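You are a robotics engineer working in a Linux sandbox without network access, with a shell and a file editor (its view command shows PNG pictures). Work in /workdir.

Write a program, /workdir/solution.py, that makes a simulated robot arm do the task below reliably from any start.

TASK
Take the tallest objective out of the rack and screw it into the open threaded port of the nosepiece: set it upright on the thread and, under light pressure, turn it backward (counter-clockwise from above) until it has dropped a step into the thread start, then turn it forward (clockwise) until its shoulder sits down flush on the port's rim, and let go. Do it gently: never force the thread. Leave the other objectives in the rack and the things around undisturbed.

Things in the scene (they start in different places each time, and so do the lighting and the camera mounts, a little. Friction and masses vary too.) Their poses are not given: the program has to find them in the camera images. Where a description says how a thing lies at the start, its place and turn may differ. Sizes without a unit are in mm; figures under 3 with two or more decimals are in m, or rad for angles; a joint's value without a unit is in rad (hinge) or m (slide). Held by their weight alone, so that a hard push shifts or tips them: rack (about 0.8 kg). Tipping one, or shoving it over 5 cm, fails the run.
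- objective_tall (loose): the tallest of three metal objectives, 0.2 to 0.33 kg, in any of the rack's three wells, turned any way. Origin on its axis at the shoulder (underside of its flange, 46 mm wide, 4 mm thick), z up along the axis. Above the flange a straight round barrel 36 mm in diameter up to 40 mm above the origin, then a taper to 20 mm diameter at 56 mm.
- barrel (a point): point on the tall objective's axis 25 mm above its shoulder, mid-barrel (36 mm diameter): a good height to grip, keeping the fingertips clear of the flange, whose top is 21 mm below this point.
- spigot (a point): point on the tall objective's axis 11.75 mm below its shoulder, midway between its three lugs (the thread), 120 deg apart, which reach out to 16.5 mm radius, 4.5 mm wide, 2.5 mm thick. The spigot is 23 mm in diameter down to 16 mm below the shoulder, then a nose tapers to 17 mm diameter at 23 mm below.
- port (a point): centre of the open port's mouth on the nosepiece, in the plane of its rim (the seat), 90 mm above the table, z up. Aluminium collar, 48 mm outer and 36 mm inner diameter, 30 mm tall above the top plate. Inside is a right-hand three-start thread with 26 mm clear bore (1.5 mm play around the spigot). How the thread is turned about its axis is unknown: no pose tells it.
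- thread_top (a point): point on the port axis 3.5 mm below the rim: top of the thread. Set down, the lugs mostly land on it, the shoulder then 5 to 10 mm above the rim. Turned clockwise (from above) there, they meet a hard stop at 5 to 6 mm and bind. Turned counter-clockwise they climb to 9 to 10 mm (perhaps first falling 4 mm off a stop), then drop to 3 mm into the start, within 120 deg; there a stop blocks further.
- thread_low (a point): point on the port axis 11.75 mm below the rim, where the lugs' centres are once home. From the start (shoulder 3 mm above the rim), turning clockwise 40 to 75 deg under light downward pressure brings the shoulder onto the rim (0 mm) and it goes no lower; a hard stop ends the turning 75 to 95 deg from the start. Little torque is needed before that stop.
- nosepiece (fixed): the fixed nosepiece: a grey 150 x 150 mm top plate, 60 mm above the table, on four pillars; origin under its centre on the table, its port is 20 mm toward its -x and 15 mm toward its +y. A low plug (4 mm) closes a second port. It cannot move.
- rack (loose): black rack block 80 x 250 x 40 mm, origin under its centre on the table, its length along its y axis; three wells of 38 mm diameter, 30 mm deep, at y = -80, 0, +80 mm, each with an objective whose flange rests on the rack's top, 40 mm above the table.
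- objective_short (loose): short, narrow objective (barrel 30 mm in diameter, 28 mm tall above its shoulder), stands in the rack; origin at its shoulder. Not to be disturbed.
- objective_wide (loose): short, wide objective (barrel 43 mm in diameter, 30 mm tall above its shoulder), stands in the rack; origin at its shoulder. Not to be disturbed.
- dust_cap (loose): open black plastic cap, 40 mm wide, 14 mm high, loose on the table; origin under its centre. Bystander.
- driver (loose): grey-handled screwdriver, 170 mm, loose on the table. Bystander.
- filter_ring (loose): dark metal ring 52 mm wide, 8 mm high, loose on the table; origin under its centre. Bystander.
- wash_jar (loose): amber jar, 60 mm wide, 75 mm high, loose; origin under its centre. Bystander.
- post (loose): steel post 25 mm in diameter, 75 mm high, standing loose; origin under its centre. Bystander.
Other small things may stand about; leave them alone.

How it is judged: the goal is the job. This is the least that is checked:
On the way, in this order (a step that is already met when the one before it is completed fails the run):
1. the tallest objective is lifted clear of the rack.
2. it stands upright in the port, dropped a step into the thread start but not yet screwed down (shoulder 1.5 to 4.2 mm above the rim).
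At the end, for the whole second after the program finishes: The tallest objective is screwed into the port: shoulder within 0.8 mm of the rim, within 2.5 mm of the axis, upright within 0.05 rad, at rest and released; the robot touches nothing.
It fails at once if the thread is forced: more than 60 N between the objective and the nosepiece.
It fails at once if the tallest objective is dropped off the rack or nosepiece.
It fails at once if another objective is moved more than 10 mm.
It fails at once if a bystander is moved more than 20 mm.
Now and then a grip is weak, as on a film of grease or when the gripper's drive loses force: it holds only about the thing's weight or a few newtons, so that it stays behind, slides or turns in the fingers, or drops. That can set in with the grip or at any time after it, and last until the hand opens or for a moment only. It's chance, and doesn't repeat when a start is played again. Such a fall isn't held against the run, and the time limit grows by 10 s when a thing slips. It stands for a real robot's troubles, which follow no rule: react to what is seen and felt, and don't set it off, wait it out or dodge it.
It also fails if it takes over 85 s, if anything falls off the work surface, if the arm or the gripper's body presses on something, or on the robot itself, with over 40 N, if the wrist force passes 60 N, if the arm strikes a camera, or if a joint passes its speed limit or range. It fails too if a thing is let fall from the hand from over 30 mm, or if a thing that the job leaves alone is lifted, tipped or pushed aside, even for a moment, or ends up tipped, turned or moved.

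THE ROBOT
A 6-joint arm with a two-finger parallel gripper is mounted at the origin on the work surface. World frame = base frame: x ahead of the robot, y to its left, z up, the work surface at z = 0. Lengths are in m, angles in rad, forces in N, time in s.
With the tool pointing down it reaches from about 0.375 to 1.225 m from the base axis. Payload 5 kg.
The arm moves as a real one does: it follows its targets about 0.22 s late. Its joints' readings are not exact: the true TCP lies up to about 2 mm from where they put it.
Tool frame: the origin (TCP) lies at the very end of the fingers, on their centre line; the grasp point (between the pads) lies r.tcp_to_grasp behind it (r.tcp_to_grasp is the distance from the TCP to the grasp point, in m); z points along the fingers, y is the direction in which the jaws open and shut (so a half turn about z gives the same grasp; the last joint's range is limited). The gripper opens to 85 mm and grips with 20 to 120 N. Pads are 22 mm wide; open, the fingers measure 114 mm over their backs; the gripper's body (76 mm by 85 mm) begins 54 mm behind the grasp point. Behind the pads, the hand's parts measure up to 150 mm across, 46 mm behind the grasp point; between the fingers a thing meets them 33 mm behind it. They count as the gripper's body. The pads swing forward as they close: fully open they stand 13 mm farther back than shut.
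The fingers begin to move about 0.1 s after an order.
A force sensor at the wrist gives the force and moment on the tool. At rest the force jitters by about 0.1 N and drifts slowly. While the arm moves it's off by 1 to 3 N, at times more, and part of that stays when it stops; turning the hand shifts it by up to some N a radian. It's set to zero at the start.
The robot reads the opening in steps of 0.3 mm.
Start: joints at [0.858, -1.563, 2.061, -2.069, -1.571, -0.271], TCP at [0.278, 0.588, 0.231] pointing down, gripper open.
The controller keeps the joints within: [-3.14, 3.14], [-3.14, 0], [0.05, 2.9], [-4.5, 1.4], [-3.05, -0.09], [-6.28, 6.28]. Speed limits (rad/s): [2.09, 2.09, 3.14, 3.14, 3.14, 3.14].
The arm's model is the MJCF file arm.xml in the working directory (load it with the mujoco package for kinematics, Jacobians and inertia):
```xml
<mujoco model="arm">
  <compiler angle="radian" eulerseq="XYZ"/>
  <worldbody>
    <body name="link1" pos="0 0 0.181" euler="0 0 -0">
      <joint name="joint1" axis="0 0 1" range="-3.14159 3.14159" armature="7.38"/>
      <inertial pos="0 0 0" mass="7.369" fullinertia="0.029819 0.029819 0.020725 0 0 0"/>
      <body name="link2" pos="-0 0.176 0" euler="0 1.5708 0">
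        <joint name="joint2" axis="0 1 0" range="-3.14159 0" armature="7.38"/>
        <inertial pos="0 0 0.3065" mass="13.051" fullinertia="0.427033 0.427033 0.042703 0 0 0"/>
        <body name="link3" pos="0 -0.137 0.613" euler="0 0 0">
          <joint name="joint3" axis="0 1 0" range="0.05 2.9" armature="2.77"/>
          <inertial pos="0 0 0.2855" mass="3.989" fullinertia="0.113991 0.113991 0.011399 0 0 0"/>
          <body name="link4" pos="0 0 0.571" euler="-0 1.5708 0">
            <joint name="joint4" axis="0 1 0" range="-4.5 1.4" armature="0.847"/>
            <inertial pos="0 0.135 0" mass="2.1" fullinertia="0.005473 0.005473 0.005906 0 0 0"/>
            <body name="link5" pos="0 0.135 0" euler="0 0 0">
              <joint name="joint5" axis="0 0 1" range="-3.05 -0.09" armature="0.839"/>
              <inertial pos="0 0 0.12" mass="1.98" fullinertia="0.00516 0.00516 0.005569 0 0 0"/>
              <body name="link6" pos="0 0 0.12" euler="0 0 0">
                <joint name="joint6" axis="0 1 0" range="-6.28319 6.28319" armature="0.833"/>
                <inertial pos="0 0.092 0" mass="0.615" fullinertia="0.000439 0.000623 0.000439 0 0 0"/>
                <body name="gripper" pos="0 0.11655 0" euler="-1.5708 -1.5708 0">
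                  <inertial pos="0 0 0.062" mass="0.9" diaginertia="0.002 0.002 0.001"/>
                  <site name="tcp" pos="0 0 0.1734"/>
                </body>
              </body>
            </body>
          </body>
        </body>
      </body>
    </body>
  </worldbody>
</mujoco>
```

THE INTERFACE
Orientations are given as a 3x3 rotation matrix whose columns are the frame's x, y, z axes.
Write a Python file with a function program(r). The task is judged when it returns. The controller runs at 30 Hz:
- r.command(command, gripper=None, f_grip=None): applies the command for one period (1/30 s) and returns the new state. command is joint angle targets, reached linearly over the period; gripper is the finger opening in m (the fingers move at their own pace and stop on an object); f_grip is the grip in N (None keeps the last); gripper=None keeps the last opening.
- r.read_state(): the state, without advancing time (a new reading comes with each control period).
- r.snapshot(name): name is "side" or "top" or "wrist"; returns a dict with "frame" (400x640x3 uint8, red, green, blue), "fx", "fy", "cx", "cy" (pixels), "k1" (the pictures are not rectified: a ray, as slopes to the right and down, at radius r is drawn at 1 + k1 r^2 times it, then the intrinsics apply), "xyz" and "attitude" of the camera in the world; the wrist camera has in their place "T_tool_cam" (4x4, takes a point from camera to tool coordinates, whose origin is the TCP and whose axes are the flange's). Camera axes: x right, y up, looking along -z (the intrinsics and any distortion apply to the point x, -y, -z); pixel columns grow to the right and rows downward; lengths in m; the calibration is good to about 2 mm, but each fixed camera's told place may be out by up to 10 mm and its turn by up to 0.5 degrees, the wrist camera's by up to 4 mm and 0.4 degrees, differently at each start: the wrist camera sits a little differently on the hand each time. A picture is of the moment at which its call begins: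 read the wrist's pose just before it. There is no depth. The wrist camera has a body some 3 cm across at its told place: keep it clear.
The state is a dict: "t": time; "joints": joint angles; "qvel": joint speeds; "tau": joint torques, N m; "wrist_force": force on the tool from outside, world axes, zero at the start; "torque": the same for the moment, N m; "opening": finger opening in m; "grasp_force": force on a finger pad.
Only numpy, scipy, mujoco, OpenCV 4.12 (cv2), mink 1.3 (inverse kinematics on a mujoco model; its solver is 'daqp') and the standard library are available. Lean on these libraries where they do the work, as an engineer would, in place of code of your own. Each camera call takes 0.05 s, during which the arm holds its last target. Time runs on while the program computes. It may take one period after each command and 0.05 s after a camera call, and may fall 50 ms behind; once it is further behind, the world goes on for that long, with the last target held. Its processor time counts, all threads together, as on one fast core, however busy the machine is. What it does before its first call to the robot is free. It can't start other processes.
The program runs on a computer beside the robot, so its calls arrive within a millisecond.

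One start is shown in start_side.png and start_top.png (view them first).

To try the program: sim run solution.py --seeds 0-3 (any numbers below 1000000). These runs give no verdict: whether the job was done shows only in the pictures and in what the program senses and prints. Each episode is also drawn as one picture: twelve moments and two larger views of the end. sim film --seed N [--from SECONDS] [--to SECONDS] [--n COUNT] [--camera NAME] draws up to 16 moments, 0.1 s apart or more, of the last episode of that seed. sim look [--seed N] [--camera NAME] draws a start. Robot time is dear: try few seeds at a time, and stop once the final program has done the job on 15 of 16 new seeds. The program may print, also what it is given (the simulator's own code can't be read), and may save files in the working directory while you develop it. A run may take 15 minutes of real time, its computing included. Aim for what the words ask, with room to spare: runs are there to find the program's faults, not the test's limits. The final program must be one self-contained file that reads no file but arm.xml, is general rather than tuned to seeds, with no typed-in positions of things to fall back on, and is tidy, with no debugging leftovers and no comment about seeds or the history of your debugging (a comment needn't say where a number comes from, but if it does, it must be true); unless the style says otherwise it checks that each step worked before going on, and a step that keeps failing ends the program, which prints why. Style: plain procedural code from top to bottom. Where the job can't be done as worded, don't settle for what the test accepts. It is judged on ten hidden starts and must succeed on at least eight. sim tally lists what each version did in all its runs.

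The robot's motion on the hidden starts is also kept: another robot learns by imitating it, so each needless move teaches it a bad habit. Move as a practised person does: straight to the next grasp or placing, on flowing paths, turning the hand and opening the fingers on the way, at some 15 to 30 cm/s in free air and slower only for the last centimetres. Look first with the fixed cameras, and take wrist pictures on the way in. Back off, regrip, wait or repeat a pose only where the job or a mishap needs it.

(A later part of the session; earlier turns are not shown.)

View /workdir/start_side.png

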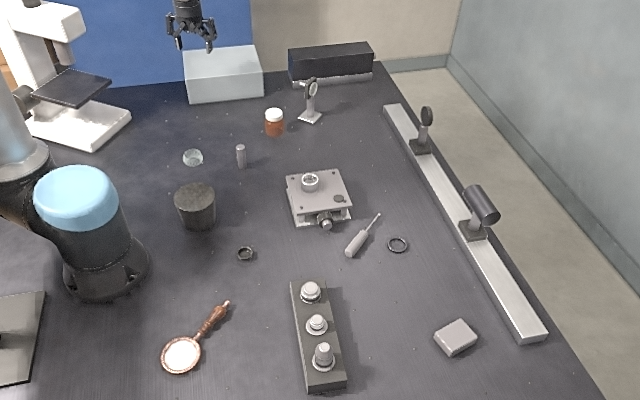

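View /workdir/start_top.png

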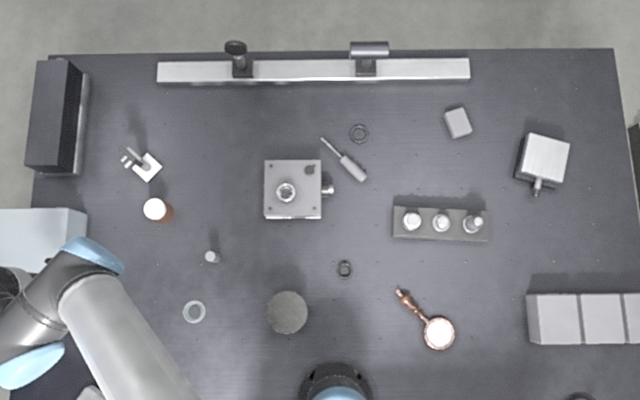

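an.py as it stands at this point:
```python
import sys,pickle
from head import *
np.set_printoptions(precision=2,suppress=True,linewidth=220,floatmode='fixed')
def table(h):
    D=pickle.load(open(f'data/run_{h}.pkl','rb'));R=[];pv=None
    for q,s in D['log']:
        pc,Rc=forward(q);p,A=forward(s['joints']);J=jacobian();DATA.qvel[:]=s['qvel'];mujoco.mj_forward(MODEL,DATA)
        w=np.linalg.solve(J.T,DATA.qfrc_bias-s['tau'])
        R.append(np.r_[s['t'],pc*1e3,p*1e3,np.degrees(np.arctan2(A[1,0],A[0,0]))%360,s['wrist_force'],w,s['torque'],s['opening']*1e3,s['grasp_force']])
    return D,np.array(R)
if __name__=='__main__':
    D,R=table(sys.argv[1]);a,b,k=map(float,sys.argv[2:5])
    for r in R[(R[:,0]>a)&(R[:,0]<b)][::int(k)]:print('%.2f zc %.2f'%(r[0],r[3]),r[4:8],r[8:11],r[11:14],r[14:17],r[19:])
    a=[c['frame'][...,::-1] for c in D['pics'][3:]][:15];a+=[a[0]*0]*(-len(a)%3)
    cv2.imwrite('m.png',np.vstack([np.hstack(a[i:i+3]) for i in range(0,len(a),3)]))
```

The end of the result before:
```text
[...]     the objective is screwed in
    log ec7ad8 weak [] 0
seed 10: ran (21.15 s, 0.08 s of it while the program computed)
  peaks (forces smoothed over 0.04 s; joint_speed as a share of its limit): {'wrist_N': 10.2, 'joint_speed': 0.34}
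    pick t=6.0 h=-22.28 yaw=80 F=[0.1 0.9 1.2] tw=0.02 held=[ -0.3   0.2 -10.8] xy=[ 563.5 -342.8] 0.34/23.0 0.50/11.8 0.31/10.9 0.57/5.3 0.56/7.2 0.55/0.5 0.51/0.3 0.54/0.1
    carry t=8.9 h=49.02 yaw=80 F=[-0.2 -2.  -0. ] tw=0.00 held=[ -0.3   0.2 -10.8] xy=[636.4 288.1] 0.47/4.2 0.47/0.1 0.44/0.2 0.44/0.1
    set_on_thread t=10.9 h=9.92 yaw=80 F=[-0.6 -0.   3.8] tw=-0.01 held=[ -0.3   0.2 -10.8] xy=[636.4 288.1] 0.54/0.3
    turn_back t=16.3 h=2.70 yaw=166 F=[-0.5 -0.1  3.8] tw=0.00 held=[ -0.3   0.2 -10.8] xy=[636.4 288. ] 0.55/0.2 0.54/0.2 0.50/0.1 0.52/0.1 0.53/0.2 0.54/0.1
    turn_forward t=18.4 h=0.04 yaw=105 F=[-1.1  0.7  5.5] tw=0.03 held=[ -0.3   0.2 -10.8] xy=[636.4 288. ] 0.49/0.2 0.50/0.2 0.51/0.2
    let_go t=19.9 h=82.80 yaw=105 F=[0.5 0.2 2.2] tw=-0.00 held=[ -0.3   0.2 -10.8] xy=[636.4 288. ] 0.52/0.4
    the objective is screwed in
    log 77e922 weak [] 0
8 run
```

```bash
cd /workdir; python an.py ec7ad8 9.5 16.4 6;echo; python an.py d11701 14.5 21.5 5; echo; python an.py 1471db 7.4 9.6 2
```

View /workdir/pics/film_20_9.png

```bash
cd /workdir; ls -t pics | head -10
```

```text
9.53 zc 115.21 [618.85 209.65 118.77  88.28] [-0.06  0.69 -3.71] [ 0.56  0.11 -4.00] [-0.02  0.09  0.03] [-0.01 34.93 45.07]
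9.72 zc 113.40 [618.87 209.65 115.41  88.28] [-0.38  1.08 -3.29] [ 0.70  0.04 -4.41] [-0.02 -0.09  0.05] [-0.02 34.93 45.07]
9.93 zc 112.53 [618.90 209.63 113.48  88.28] [-0.34 -0.09 -1.87] [ 0.14 -1.37 -2.67] [ 0.01 -0.05  0.04] [-0.02 34.93 45.07]
10.12 zc 111.93 [618.96 209.47 112.49  88.27] [-0.38 -2.20 -2.98] [ 0.29 -3.16 -3.58] [-0.12 -0.11 -0.03] [-0.02 34.93 45.08]
10.32 zc 111.08 [618.94 209.36 111.70  88.27] [-0.10 -2.74 -2.84] [ 0.01 -3.77 -2.43] [-0.16  0.04 -0.08] [-0.02 34.93 45.08]
10.53 zc 110.28 [618.95 209.26 110.89  88.27] [-0.26 -3.09 -2.81] [ 0.30 -3.72 -2.66] [-0.23 -0.06 -0.15] [-0.04 34.93 45.08]
10.72 zc 110.26 [619.14 209.18 110.44  88.69] [-1.16 -3.59  2.72] [-1.42  0.61  2.75] [-1.61 -0.14 -3.04] [-0.03 34.93 45.54]
10.93 zc 110.21 [619.34 209.01 110.45  94.38] [ 0.69 -3.60  1.97] [ 0.55 -4.51  2.27] [-0.21  0.03 -0.18] [-0.05 34.93 45.45]
11.12 zc 109.91 [619.17 208.89 110.21 101.29] [-0.25 -1.83 -2.24] [ 0.80 -6.01 -1.74] [0.68 0.12 1.50] [-0.03 34.93 45.16]
11.38 zc 108.89 [618.95 208.87 109.44 104.52] [-0.17 -1.42 -2.69] [ 0.13 -3.72 -2.32] [0.04 0.15 0.39] [-0.02 34.93 45.12]
11.57 zc 108.09 [618.94 208.85 108.68 104.48] [-0.34 -1.56 -2.64] [ 0.14 -3.10 -2.62] [0.03 0.07 0.04] [-0.02 34.93 45.10]
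11.78 zc 107.29 [618.92 208.84 107.89 104.44] [-0.75 -1.28 -2.93] [-0.15 -3.04 -2.93] [-0.03 -0.11 -0.01] [-0.02 34.93 45.10]
11.97 zc 106.49 [618.92 208.83 107.09 104.43] [-0.66 -1.32 -2.86] [ 0.21 -3.05 -2.47] [-0.04  0.15  0.12] [-0.02 34.93 45.11]
12.18 zc 106.52 [619.07 208.82 106.54 104.58] [-2.97 -1.37  3.64] [-2.47  1.96  3.06] [-1.57 -0.18 -3.10] [-0.07 34.93 45.61]
12.43 zc 107.09 [619.10 208.70 106.78 110.22] [-5.13 -1.78  6.36] [-4.12 -3.23  5.96] [-0.24 -0.03 -0.56] [-0.11 34.93 45.88]
12.62 zc 107.52 [619.00 208.61 107.23 116.77] [-3.78  0.08  4.62] [-3.43 -3.29  5.58] [-0.27  0.09 -0.21] [-0.10 34.93 45.84]
12.82 zc 107.93 [618.93 208.50 107.68 123.68] [-4.07 -0.85  4.83] [-2.67 -3.33  5.76] [-0.20  0.25 -0.14] [-0.10 34.93 45.83]
13.03 zc 108.41 [618.81 208.37 108.11 130.67] [-5.19 -0.87  6.26] [-3.93 -4.17  6.56] [-0.21  0.05 -0.13] [-0.12 34.93 45.93]
13.28 zc 108.91 [618.50 208.15 108.64 139.32] [-6.60 -1.88  6.88] [-5.28 -7.03  7.25] [0.50 0.09 1.12] [-0.14 34.93 45.96]
13.47 zc 109.36 [618.32 208.02 109.05 145.16] [-7.14 -0.26  5.73] [-4.57 -3.96  6.14] [-0.34 -0.03 -0.42] [-0.11 34.93 45.95]
13.68 zc 109.78 [618.17 207.93 109.49 151.76] [-5.18  0.39  4.48] [-3.03 -3.30  5.19] [-0.24  0.05 -0.06] [-0.08 34.93 45.82]
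13.88 zc 109.77 [618.16 207.88 109.90 158.68] [-5.00  1.35  5.09] [-2.25 -3.12  5.30] [-0.02  0.04  0.04] [-0.08 34.93 45.76]
14.07 zc 109.86 [618.25 207.78 110.12 165.67] [-4.83  0.20  5.60] [-1.53 -4.00  5.80] [-0.10 -0.04 -0.14] [-0.09 34.93 45.83]
14.32 zc 109.82 [618.08 207.73 110.02 174.13] [-3.69  1.92  1.66] [-0.42 -2.69  2.52] [0.19 0.34 0.27] [-0.06 34.93 45.51]
14.53 zc 109.03 [617.61 207.69 109.46 179.40] [-4.26  2.13 -3.37] [-1.09 -5.87 -2.30] [1.08 0.15 2.47] [ 0.01 34.93 45.10]
14.72 zc 108.21 [617.57 207.71 108.75 180.19] [-5.09  2.03 -2.91] [-1.30 -2.19 -2.52] [0.05 0.01 0.16] [ 0.03 34.93 45.09]
14.93 zc 107.41 [617.60 207.68 107.96 180.14] [-4.96  1.64 -2.32] [-0.98 -2.46 -2.48] [-0.03  0.04  0.03] [ 0.03 34.93 45.12]
15.12 zc 106.61 [617.61 207.65 107.18 180.12] [-4.98  1.35 -2.21] [-0.91 -2.65 -2.46] [-0.00 -0.04  0.02] [ 0.03 34.93 45.14]
15.38 zc 105.81 [617.55 207.69 106.18 180.12] [-4.75  2.46 -3.84] [-0.71 -1.64 -3.93] [-0.00  0.09  0.11] [ 0.01 34.93 45.11]
15.57 zc 105.01 [617.55 207.71 105.49 180.12] [-4.77  2.56 -2.90] [-1.22 -1.38 -3.17] [-0.02 -0.18 -0.04] [ 0.00 34.93 45.11]
15.78 zc 104.21 [617.55 207.72 104.73 180.12] [-4.93  2.69 -2.86] [-0.90 -1.21 -2.81] [-0.17  0.16  0.02] [ 0.03 34.93 45.11]
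15.97 zc 103.41 [617.55 207.72 103.93 180.12] [-4.56  2.78 -3.05] [-0.73 -1.29 -3.03] [-0.03  0.12  0.05] [ 0.02 34.93 45.11]
16.18 zc 102.96 [617.66 207.72 103.28 180.12] [-6.83  1.93  2.14] [-2.80 -1.96  2.43] [-0.04  0.17 -0.05] [ 0.01 34.93 45.52]

14.51 zc 106.17 [502.89 244.99 106.77 152.59] [ 7.88  0.61 -2.00] [-1.20 -1.44 -1.59] [0.01 0.09 0.04] [ 0.18 34.93 40.21]
14.68 zc 105.51 [502.88 244.98 106.10 152.59] [ 7.81  0.37 -1.97] [-1.19 -1.48 -1.93] [ 0.04 -0.06  0.03] [ 0.17 34.93 40.19]
14.84 zc 104.84 [502.90 244.98 105.44 152.59] [ 8.65  1.11 -3.37] [-0.02 -0.81 -3.27] [ 0.07 -0.13 -0.01] [ 0.16 34.93 39.98]
15.01 zc 104.17 [502.98 245.02 104.83 152.59] [ 8.67  1.00 -2.41] [ 0.08 -0.46 -2.34] [-0.08  0.02 -0.07] [ 0.15 34.93 39.85]
15.22 zc 103.51 [502.99 245.02 104.08 152.59] [ 8.76  0.98 -2.48] [-0.11 -0.81 -2.39] [ 0.06 -0.11  0.02] [ 0.15 34.93 39.85]
15.39 zc 102.84 [502.98 245.02 103.48 152.59] [ 8.53  1.10 -2.51] [ 0.13 -0.88 -2.37] [0.11 0.04 0.05] [ 0.16 34.93 39.85]
15.56 zc 102.17 [502.98 245.01 102.83 152.59] [ 8.93  1.13 -1.98] [ 0.05 -0.48 -2.16] [-0.06  0.03 -0.06] [ 0.16 34.93 39.87]
15.78 zc 102.25 [503.23 245.00 102.39 152.75] [ 7.36 -0.59  3.49] [-0.49 -8.55  3.35] [1.73 0.27 3.41] [ 0.16 34.93 40.60]
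15.94 zc 102.28 [503.25 245.00 102.36 148.99] [ 7.50 -0.65  3.81] [-1.51 -3.04  3.51] [ 0.29 -0.04  0.59] [ 0.18 34.93 40.64]
16.11 zc 102.25 [503.27 245.01 102.38 143.25] [ 7.14 -0.27  1.76] [-0.33 -1.46  1.78] [ 0.01 -0.02  0.04] [ 0.14 34.93 40.57]
16.27 zc 101.81 [503.16 245.05 102.20 137.39] [6.83 0.59 1.06] [-0.76  0.01  1.21] [-0.07 -0.01  0.00] [ 0.13 34.93 40.36]
16.44 zc 101.36 [503.11 245.05 101.88 131.55] [6.27 0.06 0.24] [-0.36 -0.17 -0.00] [-0.07  0.02  0.04] [ 0.12 34.93 40.42]
16.61 zc 100.99 [503.09 245.03 101.46 125.71] [ 5.42 -0.39  1.01] [-0.73 -0.43  0.70] [-0.14  0.03 -0.07] [ 0.12 34.93 40.39]
16.82 zc 101.10 [503.08 245.02 101.03 119.34] [ 4.67 -1.27  0.89] [-1.27  4.19 -0.05] [-1.46 -0.22 -2.75] [ 0.10 34.93 40.44]
16.99 zc 101.12 [503.16 245.05 101.08 119.46] [ 5.74 -0.63 -0.03] [ 0.19  0.11 -0.10] [-0.04  0.03  0.08] [ 0.10 57.13  0.00]
17.16 zc 101.93 [503.15 245.06 101.17 119.72] [ 5.83 -0.01  0.35] [ 0.53  0.04 -0.72] [0.04 0.11 0.11] [ 0.10 58.02  0.00]
17.32 zc 104.05 [503.11 245.02 101.89 119.81] [ 5.92 -0.33 -0.03] [ 1.04  0.32 -1.49] [-0.02  0.09  0.05] [ 0.10 58.02  0.00]
17.49 zc 106.17 [503.14 244.97 103.64 119.83] [ 5.92 -0.70 -0.17] [ 0.17  0.46 -0.33] [-0.04 -0.00 -0.13] [ 0.11 58.02  0.00]
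17.66 zc 106.97 [503.13 244.92 105.51 119.84] [ 5.77 -0.25  0.30] [-0.27  0.01  0.68] [ 0.02 -0.01 -0.01] [ 0.11 58.02  0.00]
17.82 zc 107.00 [503.16 244.89 106.58 119.84] [ 5.61 -0.21 -0.41] [-0.29 -0.29  0.90] [0.08 0.11 0.04] [ 0.09 58.02  0.00]
17.99 zc 107.00 [503.13 244.87 106.89 119.84] [ 5.90 -0.52 -0.31] [ 0.13 -0.03  0.36] [ 0.05  0.17 -0.01] [ 0.10 49.73  0.00]
18.16 zc 107.00 [503.27 244.88 107.15 119.84] [ 4.61 -0.87  3.38] [-1.21 -0.54  3.34] [ 0.07 -0.15  0.02] [ 0.10 34.63 44.39]
18.38 zc 106.94 [503.26 244.89 107.15 119.73] [ 4.49 -0.45  3.63] [-0.83 -1.34  3.11] [ 0.38 -0.01  0.71] [ 0.12 34.63 44.43]
18.54 zc 106.97 [503.25 244.93 107.14 118.54] [ 3.99 -0.21  4.50] [-1.60  0.09  4.13] [ 0.14 -0.02  0.20] [ 0.13 34.63 44.44]
18.71 zc 106.98 [503.24 244.94 107.14 117.06] [ 3.51 -0.04  4.01] [-1.95  0.48  4.37] [-0.01 -0.01  0.10] [ 0.13 34.63 44.45]
18.88 zc 107.00 [503.22 244.96 107.14 115.56] [2.93 0.43 4.44] [-2.26  0.72  4.21] [ 0.02 -0.13  0.06] [ 0.12 34.63 44.46]
19.04 zc 107.02 [503.20 244.96 107.15 114.06] [ 2.68 -0.12  4.34] [-2.20  0.88  4.11] [-0.00 -0.08  0.04] [ 0.13 34.63 44.46]
19.21 zc 107.04 [503.16 244.96 107.15 112.55] [2.22 0.25 4.10] [-2.26  0.71  4.11] [-0.02  0.01  0.01] [ 0.12 34.63 44.47]
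19.43 zc 107.05 [503.13 244.95 107.16 110.80] [2.11 0.26 4.42] [-2.16  0.51  4.15] [0.16 0.12 0.10] [ 0.11 34.63 44.47]
19.59 zc 107.06 [503.11 244.97 107.16 109.48] [2.35 0.55 3.62] [-2.23  0.68  3.52] [ 0.11 -0.14  0.03] [ 0.10 34.63 44.45]
19.76 zc 107.07 [503.08 244.96 107.16 108.04] [ 1.99 -0.12  3.72] [-2.18  0.73  3.44] [ 0.03 -0.05  0.14] [ 0.10 34.63 44.43]
19.93 zc 107.07 [503.06 244.97 107.16 106.55] [2.01 0.09 3.70] [-2.15  0.75  3.44] [0.11 0.07 0.08] [ 0.09 34.63 44.42]
20.09 zc 107.06 [503.05 244.97 107.16 105.05] [1.70 0.26 3.96] [-1.97  0.75  3.17] [-0.01 -0.11  0.05] [ 0.09 34.63 44.41]
20.26 zc 107.05 [503.05 244.97 107.16 103.55] [ 1.93 -0.28  3.34] [-2.00  0.82  3.20] [ 0.02 -0.06 -0.02] [ 0.10 34.63 44.41]
20.48 zc 107.06 [503.04 244.95 107.15 101.85] [ 1.02 -1.07  3.53] [-2.23  0.18  3.76] [0.07 0.05 0.14] [ 0.11 34.63 44.43]
20.64 zc 107.07 [503.02 244.91 107.15 100.49] [ 0.61 -1.42  4.27] [-2.85 -0.54  4.37] [ 0.06 -0.00  0.09] [ 0.12 34.63 44.49]
20.81 zc 107.13 [502.94 244.86 107.15  99.04] [-1.27 -2.44  6.10] [-4.35 -1.53  5.95] [-0.12  0.03  0.11] [ 0.15 34.63 44.67]
20.98 zc 107.23 [502.77 244.78 107.17  97.55] [-2.51 -3.98  7.03] [-5.44 -2.56  6.74] [-0.02  0.08  0.15] [ 0.18 34.63 44.75]
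21.14 zc 107.28 [502.55 244.63 107.19  96.05] [-0.69 -5.03  4.11] [-4.26 -3.79  3.99] [ 0.05 -0.15  0.18] [ 0.30 34.63 44.51]
21.36 zc 107.25 [502.43 244.47 107.20  94.42] [ 0.97 -4.88  1.09] [-2.17 -3.03  1.50] [-0.15 -0.17 -0.14] [ 0.56 34.63 44.57]

7.42 zc 150.00 [503.70 330.20 149.93 100.81] [-2.03  1.85 -2.88] [ 0.22 12.79 -4.51] [-3.45 -0.19 -0.50] [-0.00 34.93 45.03]
7.48 zc 150.00 [504.15 335.61 149.86 100.81] [-1.54  1.73 -3.09] [-1.52  9.11 -3.80] [-2.53 -0.66 -0.38] [-0.00 34.93 45.03]
7.60 zc 149.67 [505.94 341.53 149.82 100.81] [-1.04  2.13 -2.25] [ 2.24  6.41 -3.93] [-1.78  0.51 -0.24] [ 0.00 34.93 45.03]
7.67 zc 147.83 [506.90 343.44 149.75 100.80] [-0.97  2.01 -2.61] [ 1.73  4.48 -2.68] [-1.17  0.48 -0.23] [-0.01 34.93 45.03]
7.73 zc 145.10 [507.69 344.69 149.35 100.80] [-0.91  1.65 -2.29] [ 0.57  2.76 -0.46] [-0.83  0.57 -0.16] [-0.01 34.93 45.10]
7.80 zc 141.24 [508.24 345.46 148.28 100.80] [-1.02  1.64 -1.57] [-0.16  1.17  0.77] [-0.51  0.48  0.04] [-0.01 35.22 30.40]
7.87 zc 136.59 [508.62 345.93 146.43 100.80] [-0.85  1.71 -2.16] [-0.97  0.43  0.21] [-0.32  0.30 -0.09] [ -0.00  33.15 119.59]
7.93 zc 131.66 [508.83 346.20 143.66 100.80] [-1.43  1.37 -2.76] [-1.10 -0.10  1.32] [-0.24  0.32  0.10] [ -0.00  33.15 119.32]
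8.00 zc 127.12 [508.96 346.35 140.13 100.80] [-1.51  0.92 -1.81] [-0.86 -0.56  0.01] [0.10 0.22 0.17] [ -0.01  33.15 119.33]
8.07 zc 123.40 [509.00 346.44 136.10 100.80] [-1.49  1.36 -2.51] [-0.11  0.14 -2.28] [-0.09 -0.03  0.04] [ -0.01  33.15 119.33]
8.13 zc 120.71 [509.02 346.47 131.97 100.79] [-1.90  1.64 -2.42] [ 0.97  0.43 -4.00] [-0.09  0.21  0.03] [ -0.01  33.15 119.33]
8.20 zc 119.01 [509.00 346.49 128.12 100.80] [-1.46  1.18 -3.46] [ 1.52  0.75 -5.90] [-0.09 -0.02  0.07] [  0.01  33.15 119.34]
8.27 zc 118.00 [508.98 346.49 124.84 100.79] [-1.07  0.79 -2.96] [ 1.58  1.04 -6.75] [-0.08 -0.14 -0.06] [ -0.00  33.15 119.34]
8.33 zc 117.20 [508.96 346.49 122.26 100.79] [-1.10  1.16 -3.11] [ 1.70  0.86 -6.52] [-0.11 -0.19 -0.01] [ -0.01  33.15 119.34]
8.40 zc 116.47 [508.96 346.49 120.32 100.79] [-1.44  1.24 -2.98] [ 1.09  0.69 -5.29] [-0.12 -0.05  0.00] [ -0.01  33.15 119.34]
8.47 zc 115.23 [508.97 346.50 118.84 100.79] [-1.11  1.41 -2.82] [ 0.49  0.29 -3.65] [ 0.01  0.10 -0.05] [  0.02  33.15 119.34]
8.53 zc 114.45 [508.99 346.50 117.57 100.79] [-1.41  0.99 -2.37] [ 0.24  0.19 -3.37] [-0.01  0.01 -0.04] [ -0.00  33.15 119.34]
8.60 zc 113.86 [509.00 346.51 116.44 100.79] [-1.26  0.94 -2.16] [ 0.68  0.17 -4.00] [-0.11 -0.14  0.05] [  0.00  33.15 119.34]
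8.67 zc 113.42 [508.99 346.50 115.48 100.79] [-1.33  0.96 -2.51] [ 0.52  0.05 -3.76] [ 0.09 -0.05  0.02] [  0.01  33.15 119.34]
8.73 zc 113.09 [508.99 346.51 114.67 100.80] [-1.39  0.81 -2.73] [ 0.58  0.25 -3.82] [-0.02  0.01 -0.04] [ -0.00  33.15 119.34]
8.80 zc 112.82 [509.00 346.50 114.03 100.79] [-1.39  1.08 -2.86] [ 0.32  0.41 -3.55] [ 0.01 -0.05 -0.10] [  0.01  33.15 119.34]
8.87 zc 112.55 [509.02 346.51 113.56 100.79] [-1.47  1.00 -0.17] [-0.09 -0.18 -0.95] [ 0.05  0.01 -0.01] [ -0.02  33.15 119.66]
8.93 zc 112.78 [509.22 346.57 113.36 100.79] [-1.37  0.80  2.62] [0.43 0.08 1.68] [-0.04 -0.07  0.04] [ -0.02  33.15 119.94]
9.00 zc 112.84 [509.39 346.61 113.25 100.79] [-0.92  1.20  3.13] [0.96 0.15 2.47] [-0.07 -0.03 -0.06] [  0.00  33.15 120.07]
9.07 zc 112.86 [509.47 346.64 113.21 100.79] [-1.32  1.05  3.78] [ 0.29 -0.33  3.30] [ 0.14 -0.15 -0.00] [ -0.01  33.15 120.12]
9.13 zc 112.87 [509.50 346.65 113.19 100.79] [-1.19  1.06  3.91] [ 0.21 -0.34  3.94] [ 0.04  0.04 -0.04] [ -0.03  33.15 120.14]
9.20 zc 112.88 [509.50 346.65 113.19 100.79] [-1.22  1.12  4.03] [0.29 0.00 3.96] [-0.13  0.06 -0.04] [ -0.01  33.15 120.14]
9.27 zc 112.89 [509.51 346.65 113.20 100.79] [-1.26  0.94  3.82] [ 0.12 -0.25  3.74] [-0.06 -0.08 -0.05] [ -0.01  33.15 120.14]
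9.33 zc 112.89 [509.51 346.65 113.19 100.79] [-1.21  0.97  3.72] [ 0.29 -0.24  3.96] [-0.03  0.10 -0.02] [ -0.02  33.15 120.14]
9.40 zc 112.90 [509.51 346.65 113.20 100.79] [-1.24  1.00  3.83] [0.48 0.07 3.86] [-0.04  0.13 -0.07] [ -0.02  33.15 120.14]
9.47 zc 112.90 [509.51 346.65 113.20 100.79] [-1.12  0.92  3.67] [ 0.32 -0.34  3.71] [ 0.01 -0.04 -0.01] [ -0.02  33.15 120.14]
9.53 zc 112.90 [509.51 346.65 113.21 100.79] [-1.17  1.25  3.62] [ 0.22 -0.55  3.97] [ 0.04  0.05 -0.00] [ -0.01  33.15 120.14]
```

```text
The path /workdir/pics/film_20_9.png does not exist. Please provide a valid path.
```

```text
film_35_10.png
film_35_9.png
film_35_8.png
film_35_7.png
film_35_6.png
film_35_5.png
film_35_4.png
film_35_3.png
film_27_3.png
film_27_2.png
```

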